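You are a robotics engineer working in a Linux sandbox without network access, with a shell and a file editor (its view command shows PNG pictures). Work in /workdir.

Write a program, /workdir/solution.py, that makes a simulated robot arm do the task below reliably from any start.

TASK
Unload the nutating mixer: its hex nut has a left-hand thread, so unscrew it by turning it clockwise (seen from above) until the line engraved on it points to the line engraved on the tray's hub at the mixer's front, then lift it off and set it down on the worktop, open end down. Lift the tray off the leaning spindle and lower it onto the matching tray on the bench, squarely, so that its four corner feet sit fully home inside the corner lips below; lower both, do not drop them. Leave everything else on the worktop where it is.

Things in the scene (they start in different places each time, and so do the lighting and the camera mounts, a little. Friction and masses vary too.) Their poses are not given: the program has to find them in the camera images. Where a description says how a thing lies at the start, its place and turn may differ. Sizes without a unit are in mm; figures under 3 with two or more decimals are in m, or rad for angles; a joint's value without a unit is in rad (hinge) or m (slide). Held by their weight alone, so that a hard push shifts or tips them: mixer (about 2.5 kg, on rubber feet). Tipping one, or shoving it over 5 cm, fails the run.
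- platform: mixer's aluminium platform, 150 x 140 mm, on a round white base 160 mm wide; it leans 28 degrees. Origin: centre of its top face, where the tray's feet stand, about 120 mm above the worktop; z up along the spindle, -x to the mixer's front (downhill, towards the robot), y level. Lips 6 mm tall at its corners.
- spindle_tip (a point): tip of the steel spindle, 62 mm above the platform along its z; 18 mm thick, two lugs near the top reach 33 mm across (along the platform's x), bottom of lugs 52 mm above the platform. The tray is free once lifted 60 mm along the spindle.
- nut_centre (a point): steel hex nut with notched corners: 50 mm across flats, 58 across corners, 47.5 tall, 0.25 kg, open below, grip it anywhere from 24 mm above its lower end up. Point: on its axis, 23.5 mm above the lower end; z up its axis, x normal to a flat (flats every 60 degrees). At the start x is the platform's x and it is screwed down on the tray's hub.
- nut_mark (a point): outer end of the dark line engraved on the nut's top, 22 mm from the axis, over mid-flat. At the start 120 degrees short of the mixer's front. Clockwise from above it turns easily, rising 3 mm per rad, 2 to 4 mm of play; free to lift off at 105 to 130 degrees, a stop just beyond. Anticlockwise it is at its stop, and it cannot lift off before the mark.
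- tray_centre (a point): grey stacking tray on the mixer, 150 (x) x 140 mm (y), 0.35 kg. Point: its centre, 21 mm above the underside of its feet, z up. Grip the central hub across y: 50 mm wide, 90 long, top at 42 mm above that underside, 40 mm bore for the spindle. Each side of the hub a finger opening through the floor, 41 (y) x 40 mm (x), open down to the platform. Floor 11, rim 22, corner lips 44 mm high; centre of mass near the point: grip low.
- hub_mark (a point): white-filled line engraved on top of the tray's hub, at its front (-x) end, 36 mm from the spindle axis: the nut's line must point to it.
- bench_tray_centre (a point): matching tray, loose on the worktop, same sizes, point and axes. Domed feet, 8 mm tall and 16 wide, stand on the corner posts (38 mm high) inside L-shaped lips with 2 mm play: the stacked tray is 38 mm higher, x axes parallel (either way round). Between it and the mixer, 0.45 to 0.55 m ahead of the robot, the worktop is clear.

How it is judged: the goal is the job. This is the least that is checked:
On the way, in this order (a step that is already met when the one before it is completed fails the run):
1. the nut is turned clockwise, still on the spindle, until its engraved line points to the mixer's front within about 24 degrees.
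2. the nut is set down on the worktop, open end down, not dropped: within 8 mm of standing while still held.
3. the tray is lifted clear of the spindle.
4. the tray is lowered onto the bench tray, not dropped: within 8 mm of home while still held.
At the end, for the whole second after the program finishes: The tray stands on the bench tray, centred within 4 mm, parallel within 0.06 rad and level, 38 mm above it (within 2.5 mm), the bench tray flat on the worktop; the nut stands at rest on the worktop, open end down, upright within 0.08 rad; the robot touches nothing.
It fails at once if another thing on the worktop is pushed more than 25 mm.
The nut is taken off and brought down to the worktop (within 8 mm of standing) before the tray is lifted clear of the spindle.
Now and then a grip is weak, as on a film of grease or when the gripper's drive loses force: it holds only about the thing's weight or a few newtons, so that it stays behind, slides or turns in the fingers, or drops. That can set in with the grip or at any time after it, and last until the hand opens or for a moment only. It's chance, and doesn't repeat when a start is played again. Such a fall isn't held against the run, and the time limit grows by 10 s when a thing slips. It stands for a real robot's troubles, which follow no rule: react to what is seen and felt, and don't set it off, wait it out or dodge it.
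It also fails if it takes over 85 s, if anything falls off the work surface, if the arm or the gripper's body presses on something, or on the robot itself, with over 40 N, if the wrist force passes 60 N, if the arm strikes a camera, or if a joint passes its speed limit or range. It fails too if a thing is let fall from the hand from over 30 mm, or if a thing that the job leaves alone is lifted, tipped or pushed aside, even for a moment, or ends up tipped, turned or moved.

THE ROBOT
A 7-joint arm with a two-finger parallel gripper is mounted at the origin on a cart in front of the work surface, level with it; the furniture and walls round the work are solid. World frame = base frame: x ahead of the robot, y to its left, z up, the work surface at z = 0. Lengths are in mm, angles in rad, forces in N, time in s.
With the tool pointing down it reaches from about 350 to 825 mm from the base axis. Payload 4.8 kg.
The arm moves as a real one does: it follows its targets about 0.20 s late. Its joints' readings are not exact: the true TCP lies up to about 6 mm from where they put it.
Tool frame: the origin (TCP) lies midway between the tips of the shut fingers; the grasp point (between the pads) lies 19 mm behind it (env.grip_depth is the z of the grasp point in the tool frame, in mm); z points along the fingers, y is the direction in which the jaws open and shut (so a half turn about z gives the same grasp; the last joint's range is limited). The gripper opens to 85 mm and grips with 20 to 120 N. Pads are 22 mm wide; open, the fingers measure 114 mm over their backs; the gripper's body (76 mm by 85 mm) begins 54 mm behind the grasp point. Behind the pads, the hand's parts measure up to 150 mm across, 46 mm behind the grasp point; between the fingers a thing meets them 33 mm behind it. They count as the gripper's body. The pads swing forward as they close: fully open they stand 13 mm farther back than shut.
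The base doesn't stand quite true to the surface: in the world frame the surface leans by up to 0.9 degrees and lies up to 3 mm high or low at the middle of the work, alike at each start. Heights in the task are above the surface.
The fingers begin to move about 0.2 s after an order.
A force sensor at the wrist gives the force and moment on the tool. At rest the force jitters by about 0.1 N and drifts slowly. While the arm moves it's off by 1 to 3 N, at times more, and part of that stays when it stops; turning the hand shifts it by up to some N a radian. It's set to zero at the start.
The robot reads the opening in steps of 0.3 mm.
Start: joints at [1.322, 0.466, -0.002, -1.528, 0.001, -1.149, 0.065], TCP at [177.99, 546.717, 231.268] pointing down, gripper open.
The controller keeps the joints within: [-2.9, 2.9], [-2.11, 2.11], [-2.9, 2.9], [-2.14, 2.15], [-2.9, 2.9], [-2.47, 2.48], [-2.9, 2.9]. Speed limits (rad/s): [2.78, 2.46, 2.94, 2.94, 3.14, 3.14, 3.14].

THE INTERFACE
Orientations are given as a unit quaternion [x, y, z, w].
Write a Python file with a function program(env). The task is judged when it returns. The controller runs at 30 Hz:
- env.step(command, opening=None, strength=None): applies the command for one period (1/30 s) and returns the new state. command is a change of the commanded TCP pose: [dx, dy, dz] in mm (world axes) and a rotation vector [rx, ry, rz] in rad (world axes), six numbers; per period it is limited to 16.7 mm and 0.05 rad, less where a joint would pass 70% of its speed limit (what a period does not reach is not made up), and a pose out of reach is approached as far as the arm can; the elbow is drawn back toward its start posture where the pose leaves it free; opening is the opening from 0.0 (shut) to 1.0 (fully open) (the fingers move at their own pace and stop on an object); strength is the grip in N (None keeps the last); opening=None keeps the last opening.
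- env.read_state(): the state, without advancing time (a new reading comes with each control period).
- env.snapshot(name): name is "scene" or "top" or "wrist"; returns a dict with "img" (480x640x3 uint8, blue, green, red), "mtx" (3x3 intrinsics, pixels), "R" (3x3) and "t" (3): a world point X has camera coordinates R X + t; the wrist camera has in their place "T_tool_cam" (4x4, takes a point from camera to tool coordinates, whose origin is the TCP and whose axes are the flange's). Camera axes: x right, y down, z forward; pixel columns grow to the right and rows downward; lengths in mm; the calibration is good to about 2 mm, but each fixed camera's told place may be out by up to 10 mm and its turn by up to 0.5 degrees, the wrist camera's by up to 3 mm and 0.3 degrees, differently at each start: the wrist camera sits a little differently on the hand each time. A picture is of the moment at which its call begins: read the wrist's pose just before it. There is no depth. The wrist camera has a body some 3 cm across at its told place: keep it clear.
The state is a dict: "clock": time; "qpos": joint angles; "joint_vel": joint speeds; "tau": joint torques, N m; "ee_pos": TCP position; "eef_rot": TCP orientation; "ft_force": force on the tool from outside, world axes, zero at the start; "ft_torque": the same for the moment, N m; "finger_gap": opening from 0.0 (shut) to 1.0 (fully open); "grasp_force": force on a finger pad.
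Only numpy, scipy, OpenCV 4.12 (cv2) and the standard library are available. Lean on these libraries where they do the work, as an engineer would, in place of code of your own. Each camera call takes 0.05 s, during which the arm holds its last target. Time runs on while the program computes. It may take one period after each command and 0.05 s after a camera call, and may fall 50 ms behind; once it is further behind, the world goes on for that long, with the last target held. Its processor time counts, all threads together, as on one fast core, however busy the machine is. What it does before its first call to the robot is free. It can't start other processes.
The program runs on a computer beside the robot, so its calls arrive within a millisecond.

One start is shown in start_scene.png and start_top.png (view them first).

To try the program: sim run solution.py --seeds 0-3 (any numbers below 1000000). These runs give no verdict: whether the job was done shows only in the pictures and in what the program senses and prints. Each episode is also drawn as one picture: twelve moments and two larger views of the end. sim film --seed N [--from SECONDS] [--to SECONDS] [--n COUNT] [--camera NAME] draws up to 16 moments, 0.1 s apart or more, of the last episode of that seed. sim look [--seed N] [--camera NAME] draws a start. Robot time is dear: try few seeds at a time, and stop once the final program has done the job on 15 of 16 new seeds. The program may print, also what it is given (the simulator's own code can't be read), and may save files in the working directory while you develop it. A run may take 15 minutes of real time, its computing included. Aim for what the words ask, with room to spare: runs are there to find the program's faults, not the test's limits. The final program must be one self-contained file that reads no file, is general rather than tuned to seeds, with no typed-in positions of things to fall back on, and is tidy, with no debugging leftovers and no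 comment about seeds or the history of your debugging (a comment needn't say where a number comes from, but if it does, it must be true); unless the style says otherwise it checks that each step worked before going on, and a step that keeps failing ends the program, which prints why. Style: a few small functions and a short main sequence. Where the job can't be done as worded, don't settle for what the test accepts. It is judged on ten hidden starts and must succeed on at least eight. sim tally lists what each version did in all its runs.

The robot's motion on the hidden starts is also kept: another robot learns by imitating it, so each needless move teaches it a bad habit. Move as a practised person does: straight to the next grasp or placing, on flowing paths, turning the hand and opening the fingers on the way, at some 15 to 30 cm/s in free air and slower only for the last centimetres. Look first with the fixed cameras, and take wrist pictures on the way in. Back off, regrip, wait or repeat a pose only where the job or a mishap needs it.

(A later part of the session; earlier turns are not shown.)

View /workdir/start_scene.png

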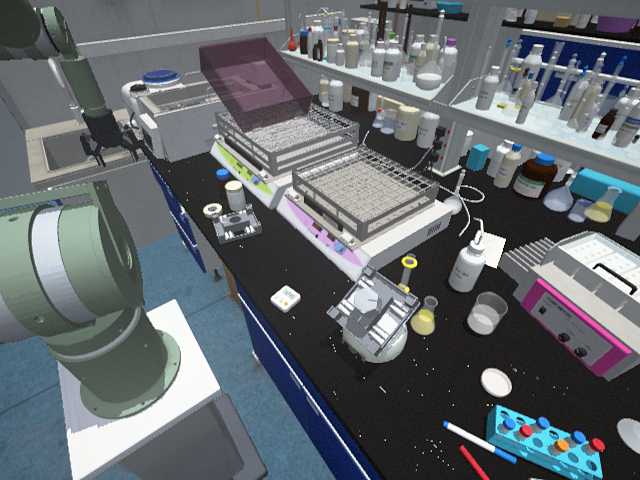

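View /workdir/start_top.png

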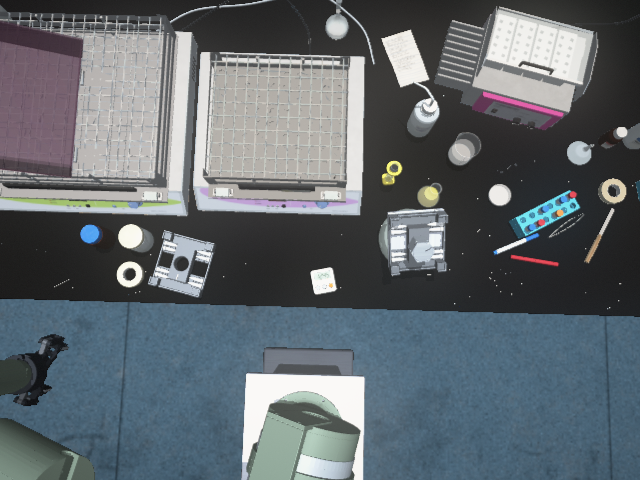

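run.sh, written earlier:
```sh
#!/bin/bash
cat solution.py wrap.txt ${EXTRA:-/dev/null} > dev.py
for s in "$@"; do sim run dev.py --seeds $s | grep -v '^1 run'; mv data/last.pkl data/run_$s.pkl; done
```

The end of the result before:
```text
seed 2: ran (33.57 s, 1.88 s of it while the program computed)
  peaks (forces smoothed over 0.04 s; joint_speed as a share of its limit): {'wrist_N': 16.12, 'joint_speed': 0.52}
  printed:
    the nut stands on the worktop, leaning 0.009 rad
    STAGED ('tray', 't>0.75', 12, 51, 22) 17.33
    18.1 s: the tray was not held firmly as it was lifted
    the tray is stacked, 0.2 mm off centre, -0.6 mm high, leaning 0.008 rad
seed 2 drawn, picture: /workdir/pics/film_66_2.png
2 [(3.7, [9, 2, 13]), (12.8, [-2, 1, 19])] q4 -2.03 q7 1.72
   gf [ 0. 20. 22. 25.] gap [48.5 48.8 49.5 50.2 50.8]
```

```bash
cd /workdir && python3 an.py 2 f 14 26 | grep -E ' 0\.[56]' | cut -c1-75 | tail -12; cmp <(cat head.py tail.py) solution.py && sim run solution.py --seeds 210-215 | grep -v drawn
```

```text
14 17.25 TRAY 0.6 191 [467.8 299.9 119.2 -13.5 -27.9  -1. ] d [ 0.1 -0.1 -0
15 17.6 TRAY 0.5 170 [465.  300.8 118.3 -13.6 -25.6  -0.4] d [-0.3 -0.4  2.
16 17.98 TRAY 0.6 206 [460.9 303.1 111.6 -14.2 -23.7  -0.2] d [ 0.3 -0.4 -0
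17 19.3 TRAY 0.25 125 [451.6 322.4  39.4 -14.5  12.1  -0.9] d [ 0.1  0.8  0
17 19.3 TRAY 0.27 126 [436.8 285.3   2.4 -14.8   0.5   0.4] d [-2.4 -0.7 -8
17 19.3 TRAY 0.57 273 [460.9 303.  111.3 -14.6 -25.   -0.2] d [ 0.8 -0.2  0
18 20.88 TRAY 0.64 318 [461.1 302.9 111.4 -14.3 -24.4  -0.4] d [ 0.2 -0.1  
18 20.88 TRAY 0.65 321 [461.2 302.9 111.4 -14.4 -24.3  -0.3] d [ 0.3 -0.1  
19 21.26 TRAY 0.65 649 [461.1 303.  111.3 -14.4 -24.1  -0.3] d [-0.1  0.1 -
19 21.26 TRAY 0.65 649 [461.1 303.  111.3 -14.4 -24.1  -0.3] d [-0.1  0.1 -
21 23.73 TRAY 0.51 161 [465.7 299.1 121.6 -13.5 -27.5  -1.2] d [-0.3  0.1 -
22 24.07 TRAY 0.52 165 [461.3 299.6 132.  -13.6 -27.9  -1. ] d [ 0.  -0.  -
seed 210: ran (30.36 s, 0.46 s of it while the program computed)
  peaks (forces smoothed over 0.04 s; joint_speed as a share of its limit): {'wrist_N': 18.71, 'joint_speed': 0.44}
  printed:
    the nut stands on the worktop, leaning 0.008 rad
    the tray is stacked, 0.4 mm off centre, +0.1 mm high, leaning 0.022 rad
seed 211: ran (27.36 s, 0.34 s of it while the program computed)
  peaks (forces smoothed over 0.04 s; joint_speed as a share of its limit): {'wrist_N': 19.42, 'joint_speed': 0.33}
  printed:
    the nut stands on the worktop, leaning 0.016 rad
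    the tray is stacked, 0.8 mm off centre, +0.1 mm high, leaning 0.000 rad
seed 212: ran (28.45 s, 0.58 s of it while the program computed)
  peaks (forces smoothed over 0.04 s; joint_speed as a share of its limit): {'wrist_N': 22.87, 'joint_speed': 0.5}
  printed:
    the nut stands on the worktop, leaning 0.007 rad
    the tray is stacked, 1.8 mm off centre, +1.0 mm high, leaning 0.007 rad
seed 213: ran (30.19 s, 0.46 s of it while the program computed)
  peaks (forces smoothed over 0.04 s; joint_speed as a share of its limit): {'wrist_N': 28.35, 'joint_speed': 0.38}
  printed:
    the nut stands on the worktop, leaning 0.003 rad
    the tray is stacked, 0.2 mm off centre, -0.4 mm high, leaning 0.005 rad
seed 214: ran (27.58 s, 0.3 s of it while the program computed)
  peaks (forces smoothed over 0.04 s; joint_speed as a share of its limit): {'wrist_N': 18.39, 'joint_speed': 0.35}
  printed:
    the nut stands on the worktop, leaning 0.013 rad
    the tray is stacked, 0.1 mm off centre, -0.3 mm high, leaning 0.002 rad
seed 215: ran (27.51 s, 0.49 s of it while the program computed)
  peaks (forces smoothed over 0.04 s; joint_speed as a share of its limit): {'wrist_N': 29.4, 'joint_speed': 0.32}
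  printed:
    the nut stands on the worktop, leaning 0.018 rad
    the tray is stacked, 0.3 mm off centre, -0.1 mm high, leaning 0.002 rad
6 run
```

```bash
cd /workdir && python3 - <<'E'
import cv2,glob,numpy as np
ims=[cv2.imread(sorted(glob.glob(f'pics/film_*_{s}.png'))[-1])[675:] for s in (210,212)]
cv2.imwrite('b.png',cv2.resize(np.vstack(ims),None,fx=1.5,fy=1.5,interpolation=cv2.INTER_CUBIC))
E
./run.sh 210 212 | grep -v drawn; for s in 210 212; do python3 an.py $s f 20 40 | cut -c1-110; python3 an.py $s f 0 4 | grep -v ' 0.0 ' | cut -c1-110; done
```

View /workdir/b.png

```text
seed 210: ran (30.4 s, 0.3 s of it while the program computed)
  peaks (forces smoothed over 0.04 s; joint_speed as a share of its limit): {'wrist_N': 13.27, 'joint_speed': 0.43}
  printed:
    the nut stands on the worktop, leaning 0.009 rad
    the tray is stacked, 0.4 mm off centre, +0.0 mm high, leaning 0.021 rad
seed 212: ran (34.61 s, 1.09 s of it while the program computed)
  peaks (forces smoothed over 0.04 s; joint_speed as a share of its limit): {'wrist_N': 24.05, 'joint_speed': 0.5}
  printed:
    the nut stands on the worktop, leaning 0.006 rad
    20.7 s: the tray was not held firmly as it was lifted
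    the tray is stacked, 1.5 mm off centre, +0.8 mm high, leaning 0.008 rad
14 20.4 TRAY 0.54 169 [ 496.8 -343.2  112.9    4.   -27.5    0.2] d [-0.3  0.2 -0.4 -0.   0.3  0.1]
15 21.15 TRAY 0.58 185 [ 494.1 -342.6  120.4    3.8  -27.7    0.6] d [ 0.   0.1 -0.2  0.2 -0.1 -0. ]
16 21.5 TRAY 0.53 167 [ 490.5 -343.6  133.7    4.1  -28.2    0.3] d [ 0.6  0.   0.4 -0.  -0.3 -0. ]
17 23.98 TRAY 0.65 208 [482.   89.1 123.1  -1.4  -3.   -0.5] d [-0.7 -0.  -0.   0.   0.4  0. ]
17 23.98 TRAY 0.32 78 [528.3 185.4  -2.7  -2.   -0.5  -0.4] d [-1.   1.6 -0.3  0.2 -0.1 -0.6]
17 23.98 TRAY 0.3 73 [528.  187.   -4.3  -1.5  -0.4  -0.5] d [-1.3  3.2 -1.9 -0.   0.  -0.1]
18 24.47 TRAY 0.64 201 [491.2 176.6  93.8  -1.6  -0.4  -0.6] d [-0.  0. -0.  0. -0. -0.]
18 24.47 TRAY 0.26 116 [528.1 185.7  -4.8  -1.4  -0.5  -0. ] d [-0.2  0.3 -2.   0.3  0.1  0.5]
18 24.47 TRAY 0.27 119 [528.  185.4  -5.2  -1.4  -0.4  -0.1] d [-0.2 -0.  -2.4  0.2  0.1  0.6]
19 24.95 TRAY 0.62 196 [508.4 186.9  64.8  -1.2  -0.4  -0.4] d [-0.  -0.   0.   0.   0.1  0. ]
19 24.95 TRAY 0.25 144 [528.7 185.6  -4.8  -0.9  -0.7  -0.4] d [ 0.7  0.2  0.4 -0.2 -0.2  0.5]
20 25.17 TRAY 0.63 199 [515.5 185.6  56.2  -1.1  -0.3  -0.4] d [-0.  0. -0.  0. -0. -0.]
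20 25.17 TRAY 0.29 204 [527.7 185.   -6.4  -1.3  -0.2  -0.6] d [-1.  -0.6 -1.6 -0.2  0.4 -0.4]
21 29.05 TRAY 0.5 252 [527.5 185.8  31.6  -1.4   0.8   0.1] d [ 0.   0.4  0.   0.7  1.  -0.1]
1 0.35 PADS 0.89 107 [-2.5  0.8  1.2 -0.1  0.   0.1] d [-2.5  0.8  1.2  0.1  0.  -0.1]
2 2.87 TRAY 0.28 146 [527.8 174.2  -7.   -1.3   0.1  -0.1] d [-1.5  7.1 -7.  -0.1  0.1  0.2]
2 2.87 TRAY 0.46 240 [529.3 183.8  -2.4  -1.4  -0.4  -0.5] d [-0.  16.6 -2.4 -0.5 -0.4  0.2]
15 20.33 TRAY 0.53 169 [ 445.6 -292.4  114.7    9.7  -26.1    0.3] d [ 1.6  0.2 -0.3 -0.2  0.9  0.1]
16 22.15 TRAY 0.29 138 [ 439.3 -308.5   37.8    9.9  -11.8    0.5] d [-0.5  4.9 -0.8  0.5 -0.9  0.2]
16 22.15 TRAY 0.29 140 [ 439.3 -308.6   38.5   10.   -12.6    0.9] d [ 0.  -0.1  0.7  0.5 -0.7  0.1]
16 22.15 TRAY 0.27 126 [ 438.1 -311.4   27.4    9.9  -11.     0.9] d [ 1.4  3.1 10.7  0.7 -0.   0.3]
16 22.15 TRAY 0.27 129 [ 438.  -311.4   27.4    9.9  -10.8    1.9] d [-0.   0.   0.   0.9  0.3  0.2]
16 22.15 TRAY 0.21 115 [ 440.9 -312.4   26.4   11.    -0.7   10.9] d [-4.8 -3.3  9.7 -0.6 -1.1 -0.5]
16 22.15 TRAY 0.23 120 [ 437.7 -313.    25.8   11.3   -1.6    9.7] d [-3.2 -0.6 -0.6 -1.  -1.1  0.3]
16 22.15 TRAY 0.65 330 [ 445.8 -292.5  113.9    9.7  -26.9    0.3] d [ 0.4 -0.  -0.8 -0.   0.5  0. ]
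16 22.15 TRAY 0.64 327 [ 445.9 -292.5  113.9    9.7  -26.8    0.3] d [ 0.   0.   0.  -0.   0.1 -0. ]
17 23.04 TRAY 0.65 331 [ 445.9 -292.5  113.9    9.7  -26.8    0.3] d [ 0. -0. -0. -0.  0.  0.]
17 23.04 TRAY 0.65 331 [ 445.9 -292.5  113.9    9.7  -26.8    0.3] d [ 0. -0. -0. -0.  0.  0.]
18 23.43 TRAY 0.65 661 [ 445.9 -292.4  113.9    9.7  -26.8    0.3] d [ 0.   0.1 -0.   0.  -0.  -0. ]
18 23.43 TRAY 0.65 661 [ 445.9 -292.4  113.9    9.7  -26.8    0.3] d [ 0.   0.1 -0.   0.  -0.  -0. ]
19 24.88 TRAY 0.57 180 [ 445.8 -292.7  113.7    9.7  -27.1    0.2] d [-0.2  0.2 -0.2 -0.  -0.3  0. ]
20 25.62 TRAY 0.59 188 [ 443.5 -291.1  120.6    9.7  -27.3    0.5] d [-0.  0. -0.  0.  0. -0.]
21 25.98 TRAY 0.53 170 [ 437.2 -292.9  131.7    9.6  -26.9    0.5] d [-0.1 -0.   0.1 -0.   0.4  0. ]
22 28.29 TRAY 0.57 177 [390.   94.1 124.7   5.3  -3.3  -0.2] d [ 0.1  0.  -0.2  0.  -0.5  0. ]
22 28.29 TRAY 0.57 129 [419.6 186.8  -5.    5.    0.6  -0.4] d [-1.7  2.5 -0.5  0.   0.1 -0.4]
22 28.29 TRAY 0.58 136 [419.7 186.5  -5.4   5.4   0.7  -0.3] d [-1.6  2.2 -0.9  0.1  0.2 -0.1]
23 28.74 TRAY 0.59 190 [389.5 172.4  95.3   5.6  -0.7  -0.5] d [ 0.1 -0.  -0.1  0.1 -0.1 -0. ]
23 28.74 TRAY 0.6 262 [419.7 186.6  -5.6   5.4   0.9  -0.2] d [ 0.   0.  -0.2  0.1  0.3  0. ]
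23 28.74 TRAY 0.59 262 [419.7 186.6  -5.6   5.4   0.9  -0.2] d [ 0.   0.  -0.2  0.1  0.3  0. ]
24 29.23 TRAY 0.57 181 [401.8 184.9  64.1   5.4   0.9  -0.3] d [-0.1 -0.   0.1 -0.   0.1 -0. ]
24 29.23 TRAY 0.55 321 [419.9 186.2  -5.6   5.5   1.3  -0.3] d [ 0.1 -0.3  0.  -0.1  0.3  0.1]
25 29.44 TRAY 0.56 177 [408.5 185.1  55.4   5.4   1.1  -0.4] d [ 0. -0. -0. -0. -0.  0.]
25 29.44 TRAY 0.54 380 [419.9 186.1  -5.5   5.5   1.4  -0.5] d [ 0.1 -0.1  0.  -0.2  0.2  0. ]
26 33.26 TRAY 0.62 312 [420.1 185.2  33.3   5.5   1.2  -0.1] d [-0.7 -1.3  0.8  0.4 -0.2 -0.1]
1 0.33 PADS 0.91 109 [-3.3 -2.5 -0.1 -0.1 -0.   0. ] d [-3.3 -2.5 -0.1  0.  -0.  -0.1]
2 2.55 TRAY 0.58 342 [421.3 184.3  -4.5   5.5   0.5  -0.4] d [-7.3 -1.4 -4.5 -0.5  0.5  0.2]
2 2.55 TRAY 0.59 344 [421.3 184.3  -4.5   5.5   0.5  -0.4] d [-7.3 -1.4 -4.5 -0.5  0.5  0.2]
```

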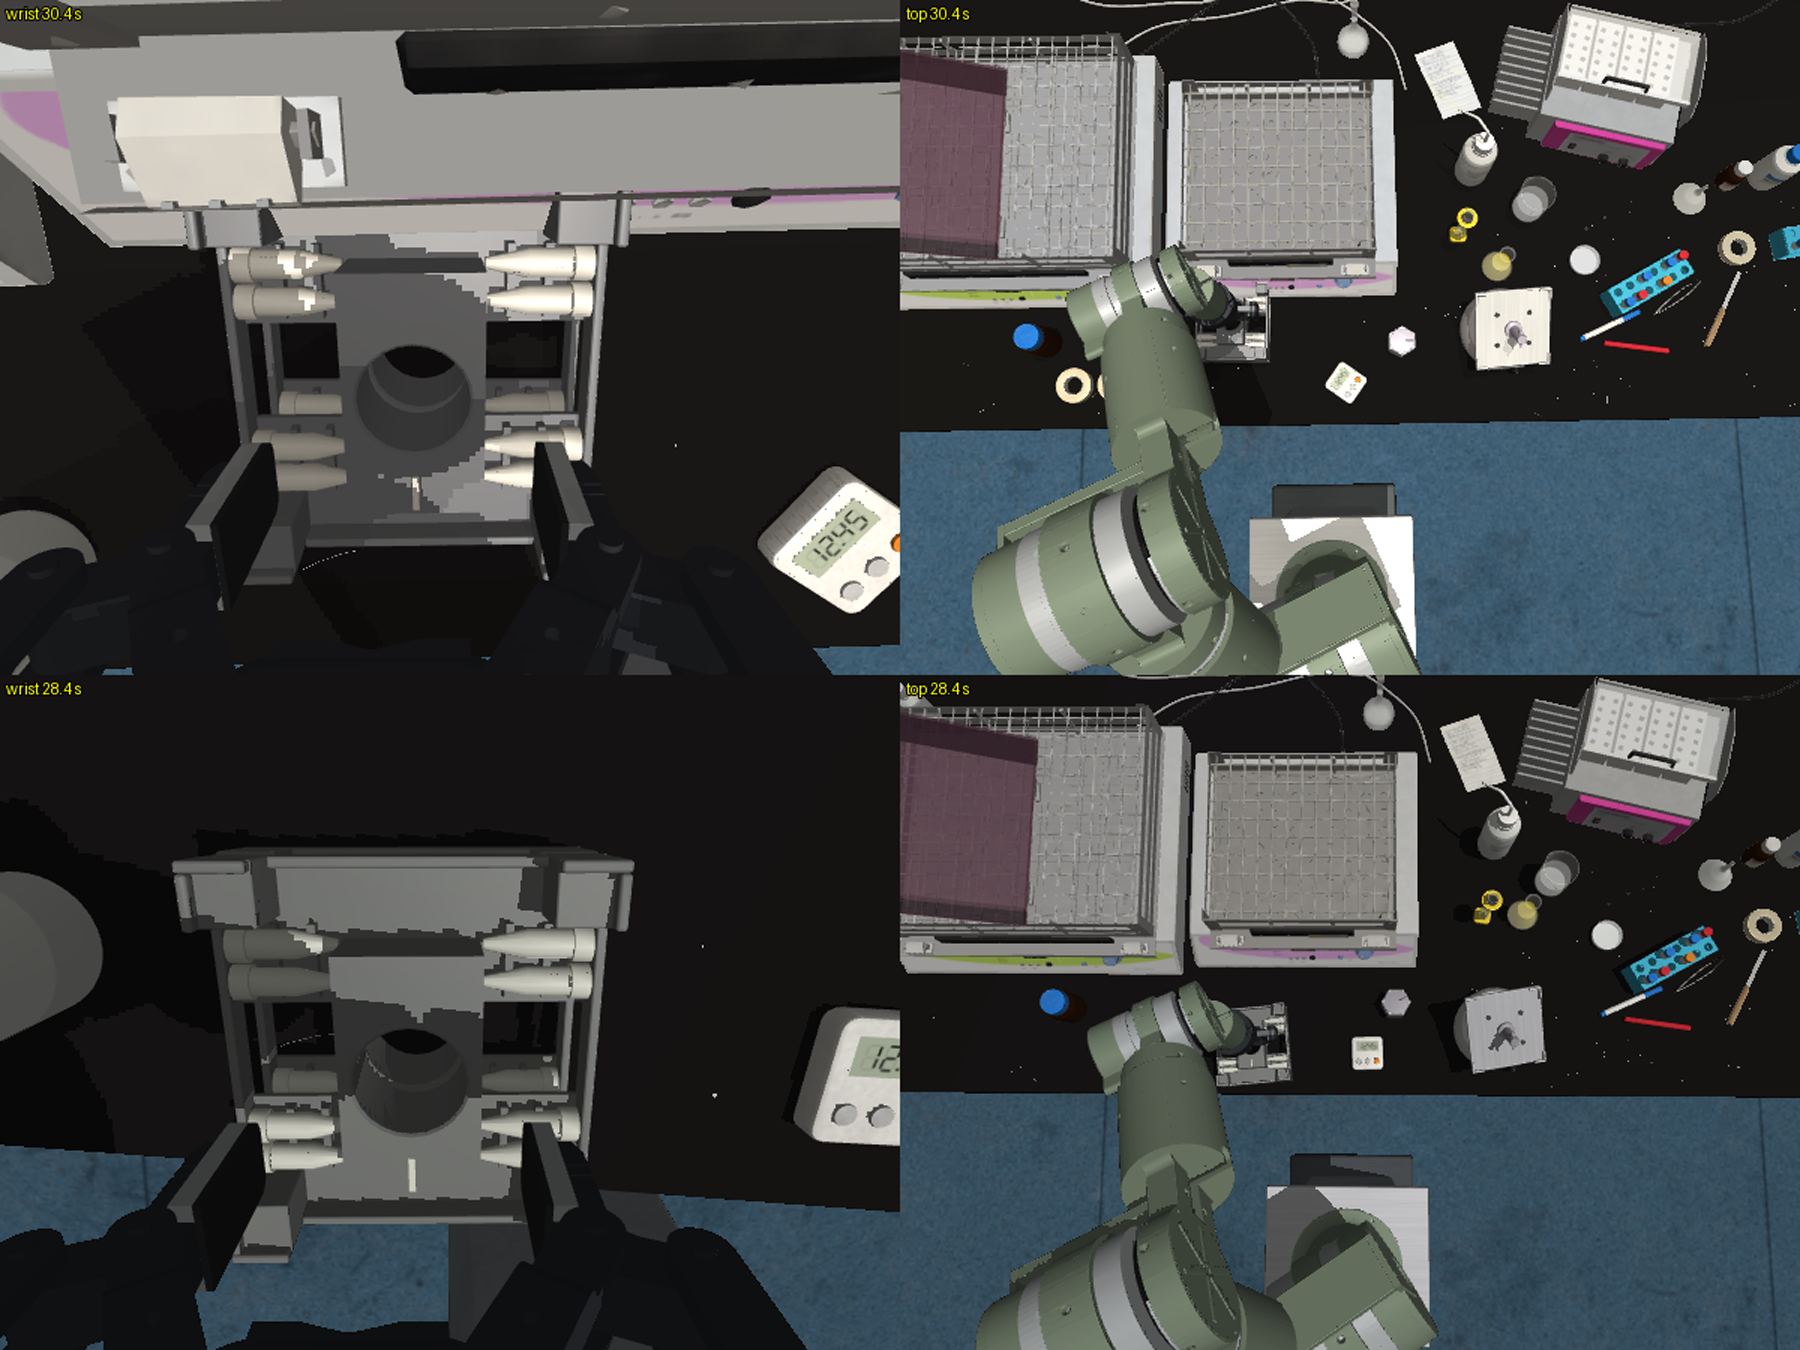

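```bash
cd /workdir && md5sum solution.py; sim run solution.py --seeds 216-220 | grep -v drawn
```

```text
35ab064d3d9a392b49c1922125aebe48  solution.py
seed 216: ran (26.86 s, 0.28 s of it while the program computed)
  peaks (forces smoothed over 0.04 s; joint_speed as a share of its limit): {'wrist_N': 13.83, 'joint_speed': 0.5}
  printed:
    the nut stands on the worktop, leaning 0.010 rad
    the tray is stacked, 0.4 mm off centre, -0.1 mm high, leaning 0.001 rad
seed 217: ran (26.56 s, 0.38 s of it while the program computed)
  peaks (forces smoothed over 0.04 s; joint_speed as a share of its limit): {'wrist_N': 17.15, 'joint_speed': 0.34}
  printed:
    the nut stands on the worktop, leaning 0.013 rad
    the tray is stacked, 0.9 mm off centre, +1.4 mm high, leaning 0.004 rad
seed 218: ran (27.05 s, 0.27 s of it while the program computed)
  peaks (forces smoothed over 0.04 s; joint_speed as a share of its limit): {'wrist_N': 22.12, 'joint_speed': 0.34}
  printed:
    the nut stands on the worktop, leaning 0.011 rad
    the tray is stacked, 0.5 mm off centre, -0.2 mm high, leaning 0.001 rad
seed 219: ran (29.75 s, 0.32 s of it while the program computed)
  peaks (forces smoothed over 0.04 s; joint_speed as a share of its limit): {'wrist_N': 26.91, 'joint_speed': 0.49}
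  printed:
    the nut stands on the worktop, leaning 0.003 rad
    the tray is stacked, 0.3 mm off centre, -0.3 mm high, leaning 0.005 rad
seed 220: ran (29.44 s, 0.31 s of it while the program computed)
  peaks (forces smoothed over 0.04 s; joint_speed as a share of its limit): {'wrist_N': 26.22, 'joint_speed': 0.49}
  printed:
    the nut stands on the worktop, leaning 0.008 rad
    the tray is stacked, 0.5 mm off centre, -0.6 mm high, leaning 0.006 rad
5 run
```

```bash
cd /workdir && sim run solution.py --seeds 221-225 | grep -v drawn; python3 - <<'E'
import cv2,glob,re,numpy as np
def last(s): return sorted(glob.glob(f'pics/film_*_{s}.png'),key=lambda p:int(p.split('_')[1]))[-1]
ims=[]
for s in range(210,226):
    im=cv2.imread(last(s))[675:];im=np.hstack([im[60:420,80:480],im[110:330,720:1080].repeat(1,0)[:, :][np.linspace(0,219,360).astype(int)][:,np.linspace(0,359,590).astype(int)]])
    im=cv2.resize(im,None,fx=.66,fy=.66,interpolation=cv2.INTER_AREA);cv2.putText(im,str(s),(3,18),0,.6,(0,255,255),2);ims.append(im)
ims+=[ims[0]*0]*2
cv2.imwrite('b.png',np.vstack([np.hstack(ims[i:i+3]) for i in range(0,18,3)]))
E
sim tally | tail -22; md5sum solution.py; grep -n -i 'seed\|debug\|open(' solution.py; wc -l solution.py
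```

View /workdir/b.png

```text
seed 221: ran (27.52 s, 0.24 s of it while the program computed)
  peaks (forces smoothed over 0.04 s; joint_speed as a share of its limit): {'wrist_N': 16.0, 'joint_speed': 0.37}
  printed:
    the nut stands on the worktop, leaning 0.012 rad
    the tray is stacked, 0.3 mm off centre, -0.2 mm high, leaning 0.004 rad
seed 222: ran (28.97 s, 0.31 s of it while the program computed)
  peaks (forces smoothed over 0.04 s; joint_speed as a share of its limit): {'wrist_N': 19.6, 'joint_speed': 0.52}
  printed:
    the nut stands on the worktop, leaning 0.010 rad
    the tray is stacked, 0.1 mm off centre, -0.2 mm high, leaning 0.008 rad
seed 223: ran (30.44 s, 0.28 s of it while the program computed)
  peaks (forces smoothed over 0.04 s; joint_speed as a share of its limit): {'wrist_N': 15.91, 'joint_speed': 0.44}
  printed:
    the nut stands on the worktop, leaning 0.005 rad
    the tray is stacked, 0.4 mm off centre, -0.5 mm high, leaning 0.003 rad
seed 224: ran (33.33 s, 0.4 s of it while the program computed)
  peaks (forces smoothed over 0.04 s; joint_speed as a share of its limit): {'wrist_N': 26.41, 'joint_speed': 0.27}
  printed:
    6.1 s: the grip failed as the nut was turned
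    the nut stands on the worktop, leaning 0.004 rad
    the tray is stacked, 0.6 mm off centre, -0.5 mm high, leaning 0.001 rad
seed 225: ran (33.92 s, 0.83 s of it while the program computed)
  peaks (forces smoothed over 0.04 s; joint_speed as a share of its limit): {'wrist_N': 17.28, 'joint_speed': 0.5}
  printed:
    the nut stands on the worktop, leaning 0.006 rad
    19.8 s: the tray was not held firmly as it was lifted
    the tray is stacked, 0.4 mm off centre, -0.1 mm high, leaning 0.003 rad
5 run
versions 1-13: 43 runs
version 14, dev.py: 1 runs, on seeds 2; peak wrist force 23 N, highest fall 1 mm, largest shift of a thing to be left alone 0 mm
version 15, dev.py: 1 runs, on seeds 2; peak wrist force 23 N, highest fall 765 mm, largest shift of a thing to be left alone 0 mm
version 16, dev.py: 1 runs, on seeds 101; peak wrist force 43 N, highest fall 18 mm, largest shift of a thing to be left alone 0 mm
version 17, dev.py: 1 runs, on seeds 2; peak wrist force 31 N, highest fall 0 mm, largest shift of a thing to be left alone 0 mm
version 18, dev.py: 4 runs, on seeds 6,9,100,103; peak wrist force 27 N, highest fall 0 mm, largest shift of a thing to be left alone 0 mm
version 19, solution.py: 10 runs, on seeds 200-209; peak wrist force 34 N, highest fall 0 mm, largest shift of a thing to be left alone 0 mm
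version 20, dev.py: 2 runs, on seeds 6,208; peak wrist force 61 N, highest fall 0 mm, largest shift of a thing to be left alone 5 mm
version 21, dev.py: 1 runs, on seeds 6; peak wrist force 27 N, highest fall 0 mm, largest shift of a thing to be left alone 0 mm
version 22, dev.py: 1 runs, on seeds 2; peak wrist force 38 N, highest fall 4 mm, largest shift of a thing to be left alone 0 mm
version 23, dev.py: 1 runs, on seeds 2; peak wrist force 16 N, highest fall 2 mm, largest shift of a thing to be left alone 0 mm
version 24, solution.py as it stands: 16 runs, on seeds 210-225; peak wrist force 29 N, highest fall 1 mm, largest shift of a thing to be left alone 0 mm
version 25, dev.py: 2 runs, on seeds 210,212; peak wrist force 24 N, highest fall 1 mm, largest shift of a thing to be left alone 0 mm
35ab064d3d9a392b49c1922125aebe48  solution.py
920 solution.py
```

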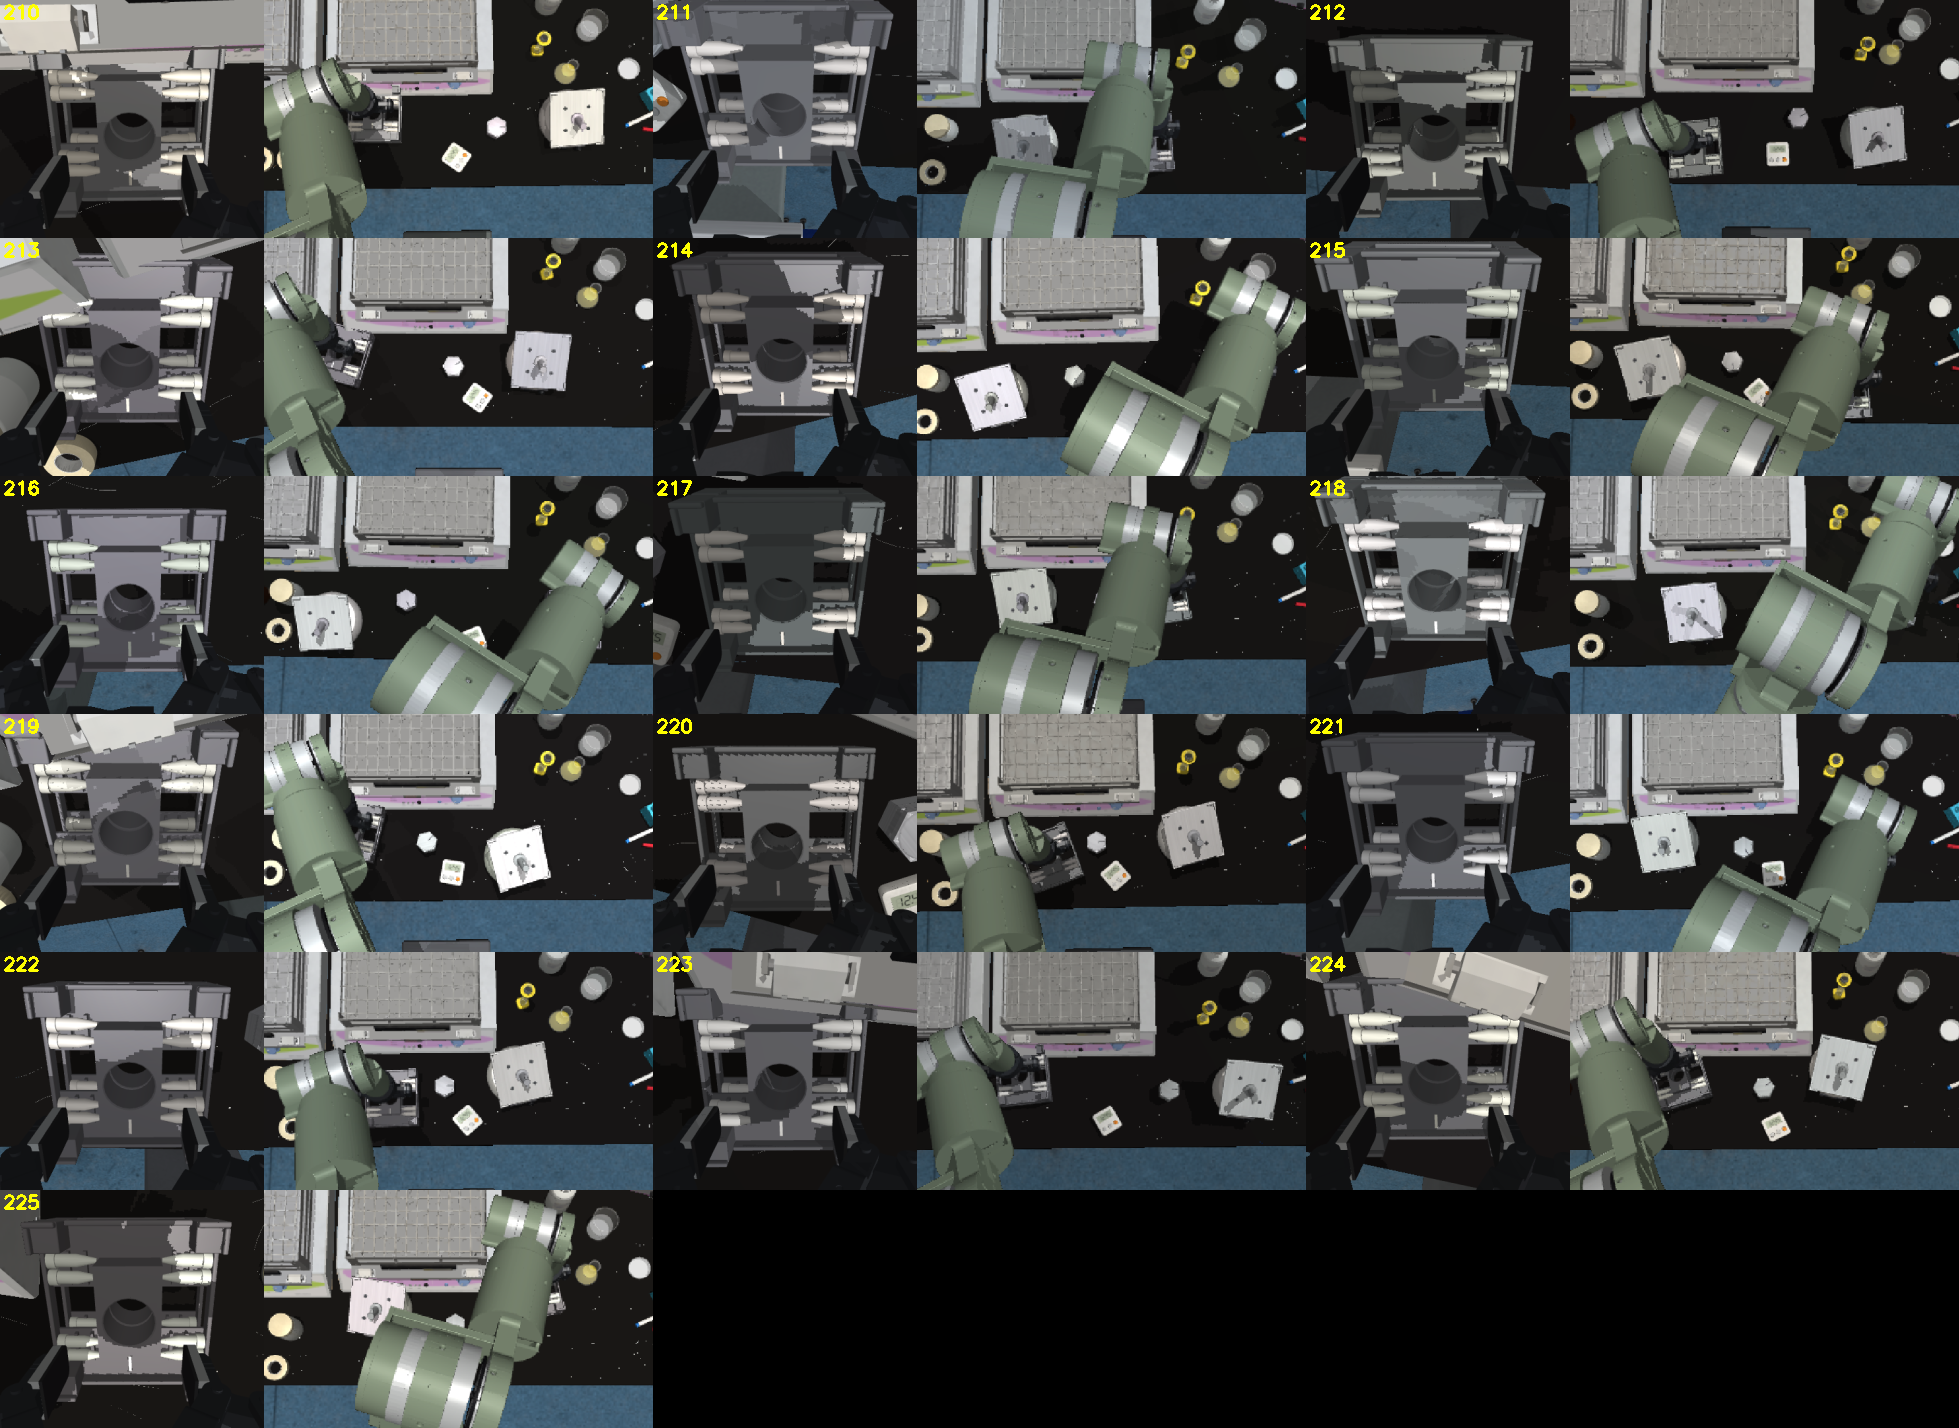

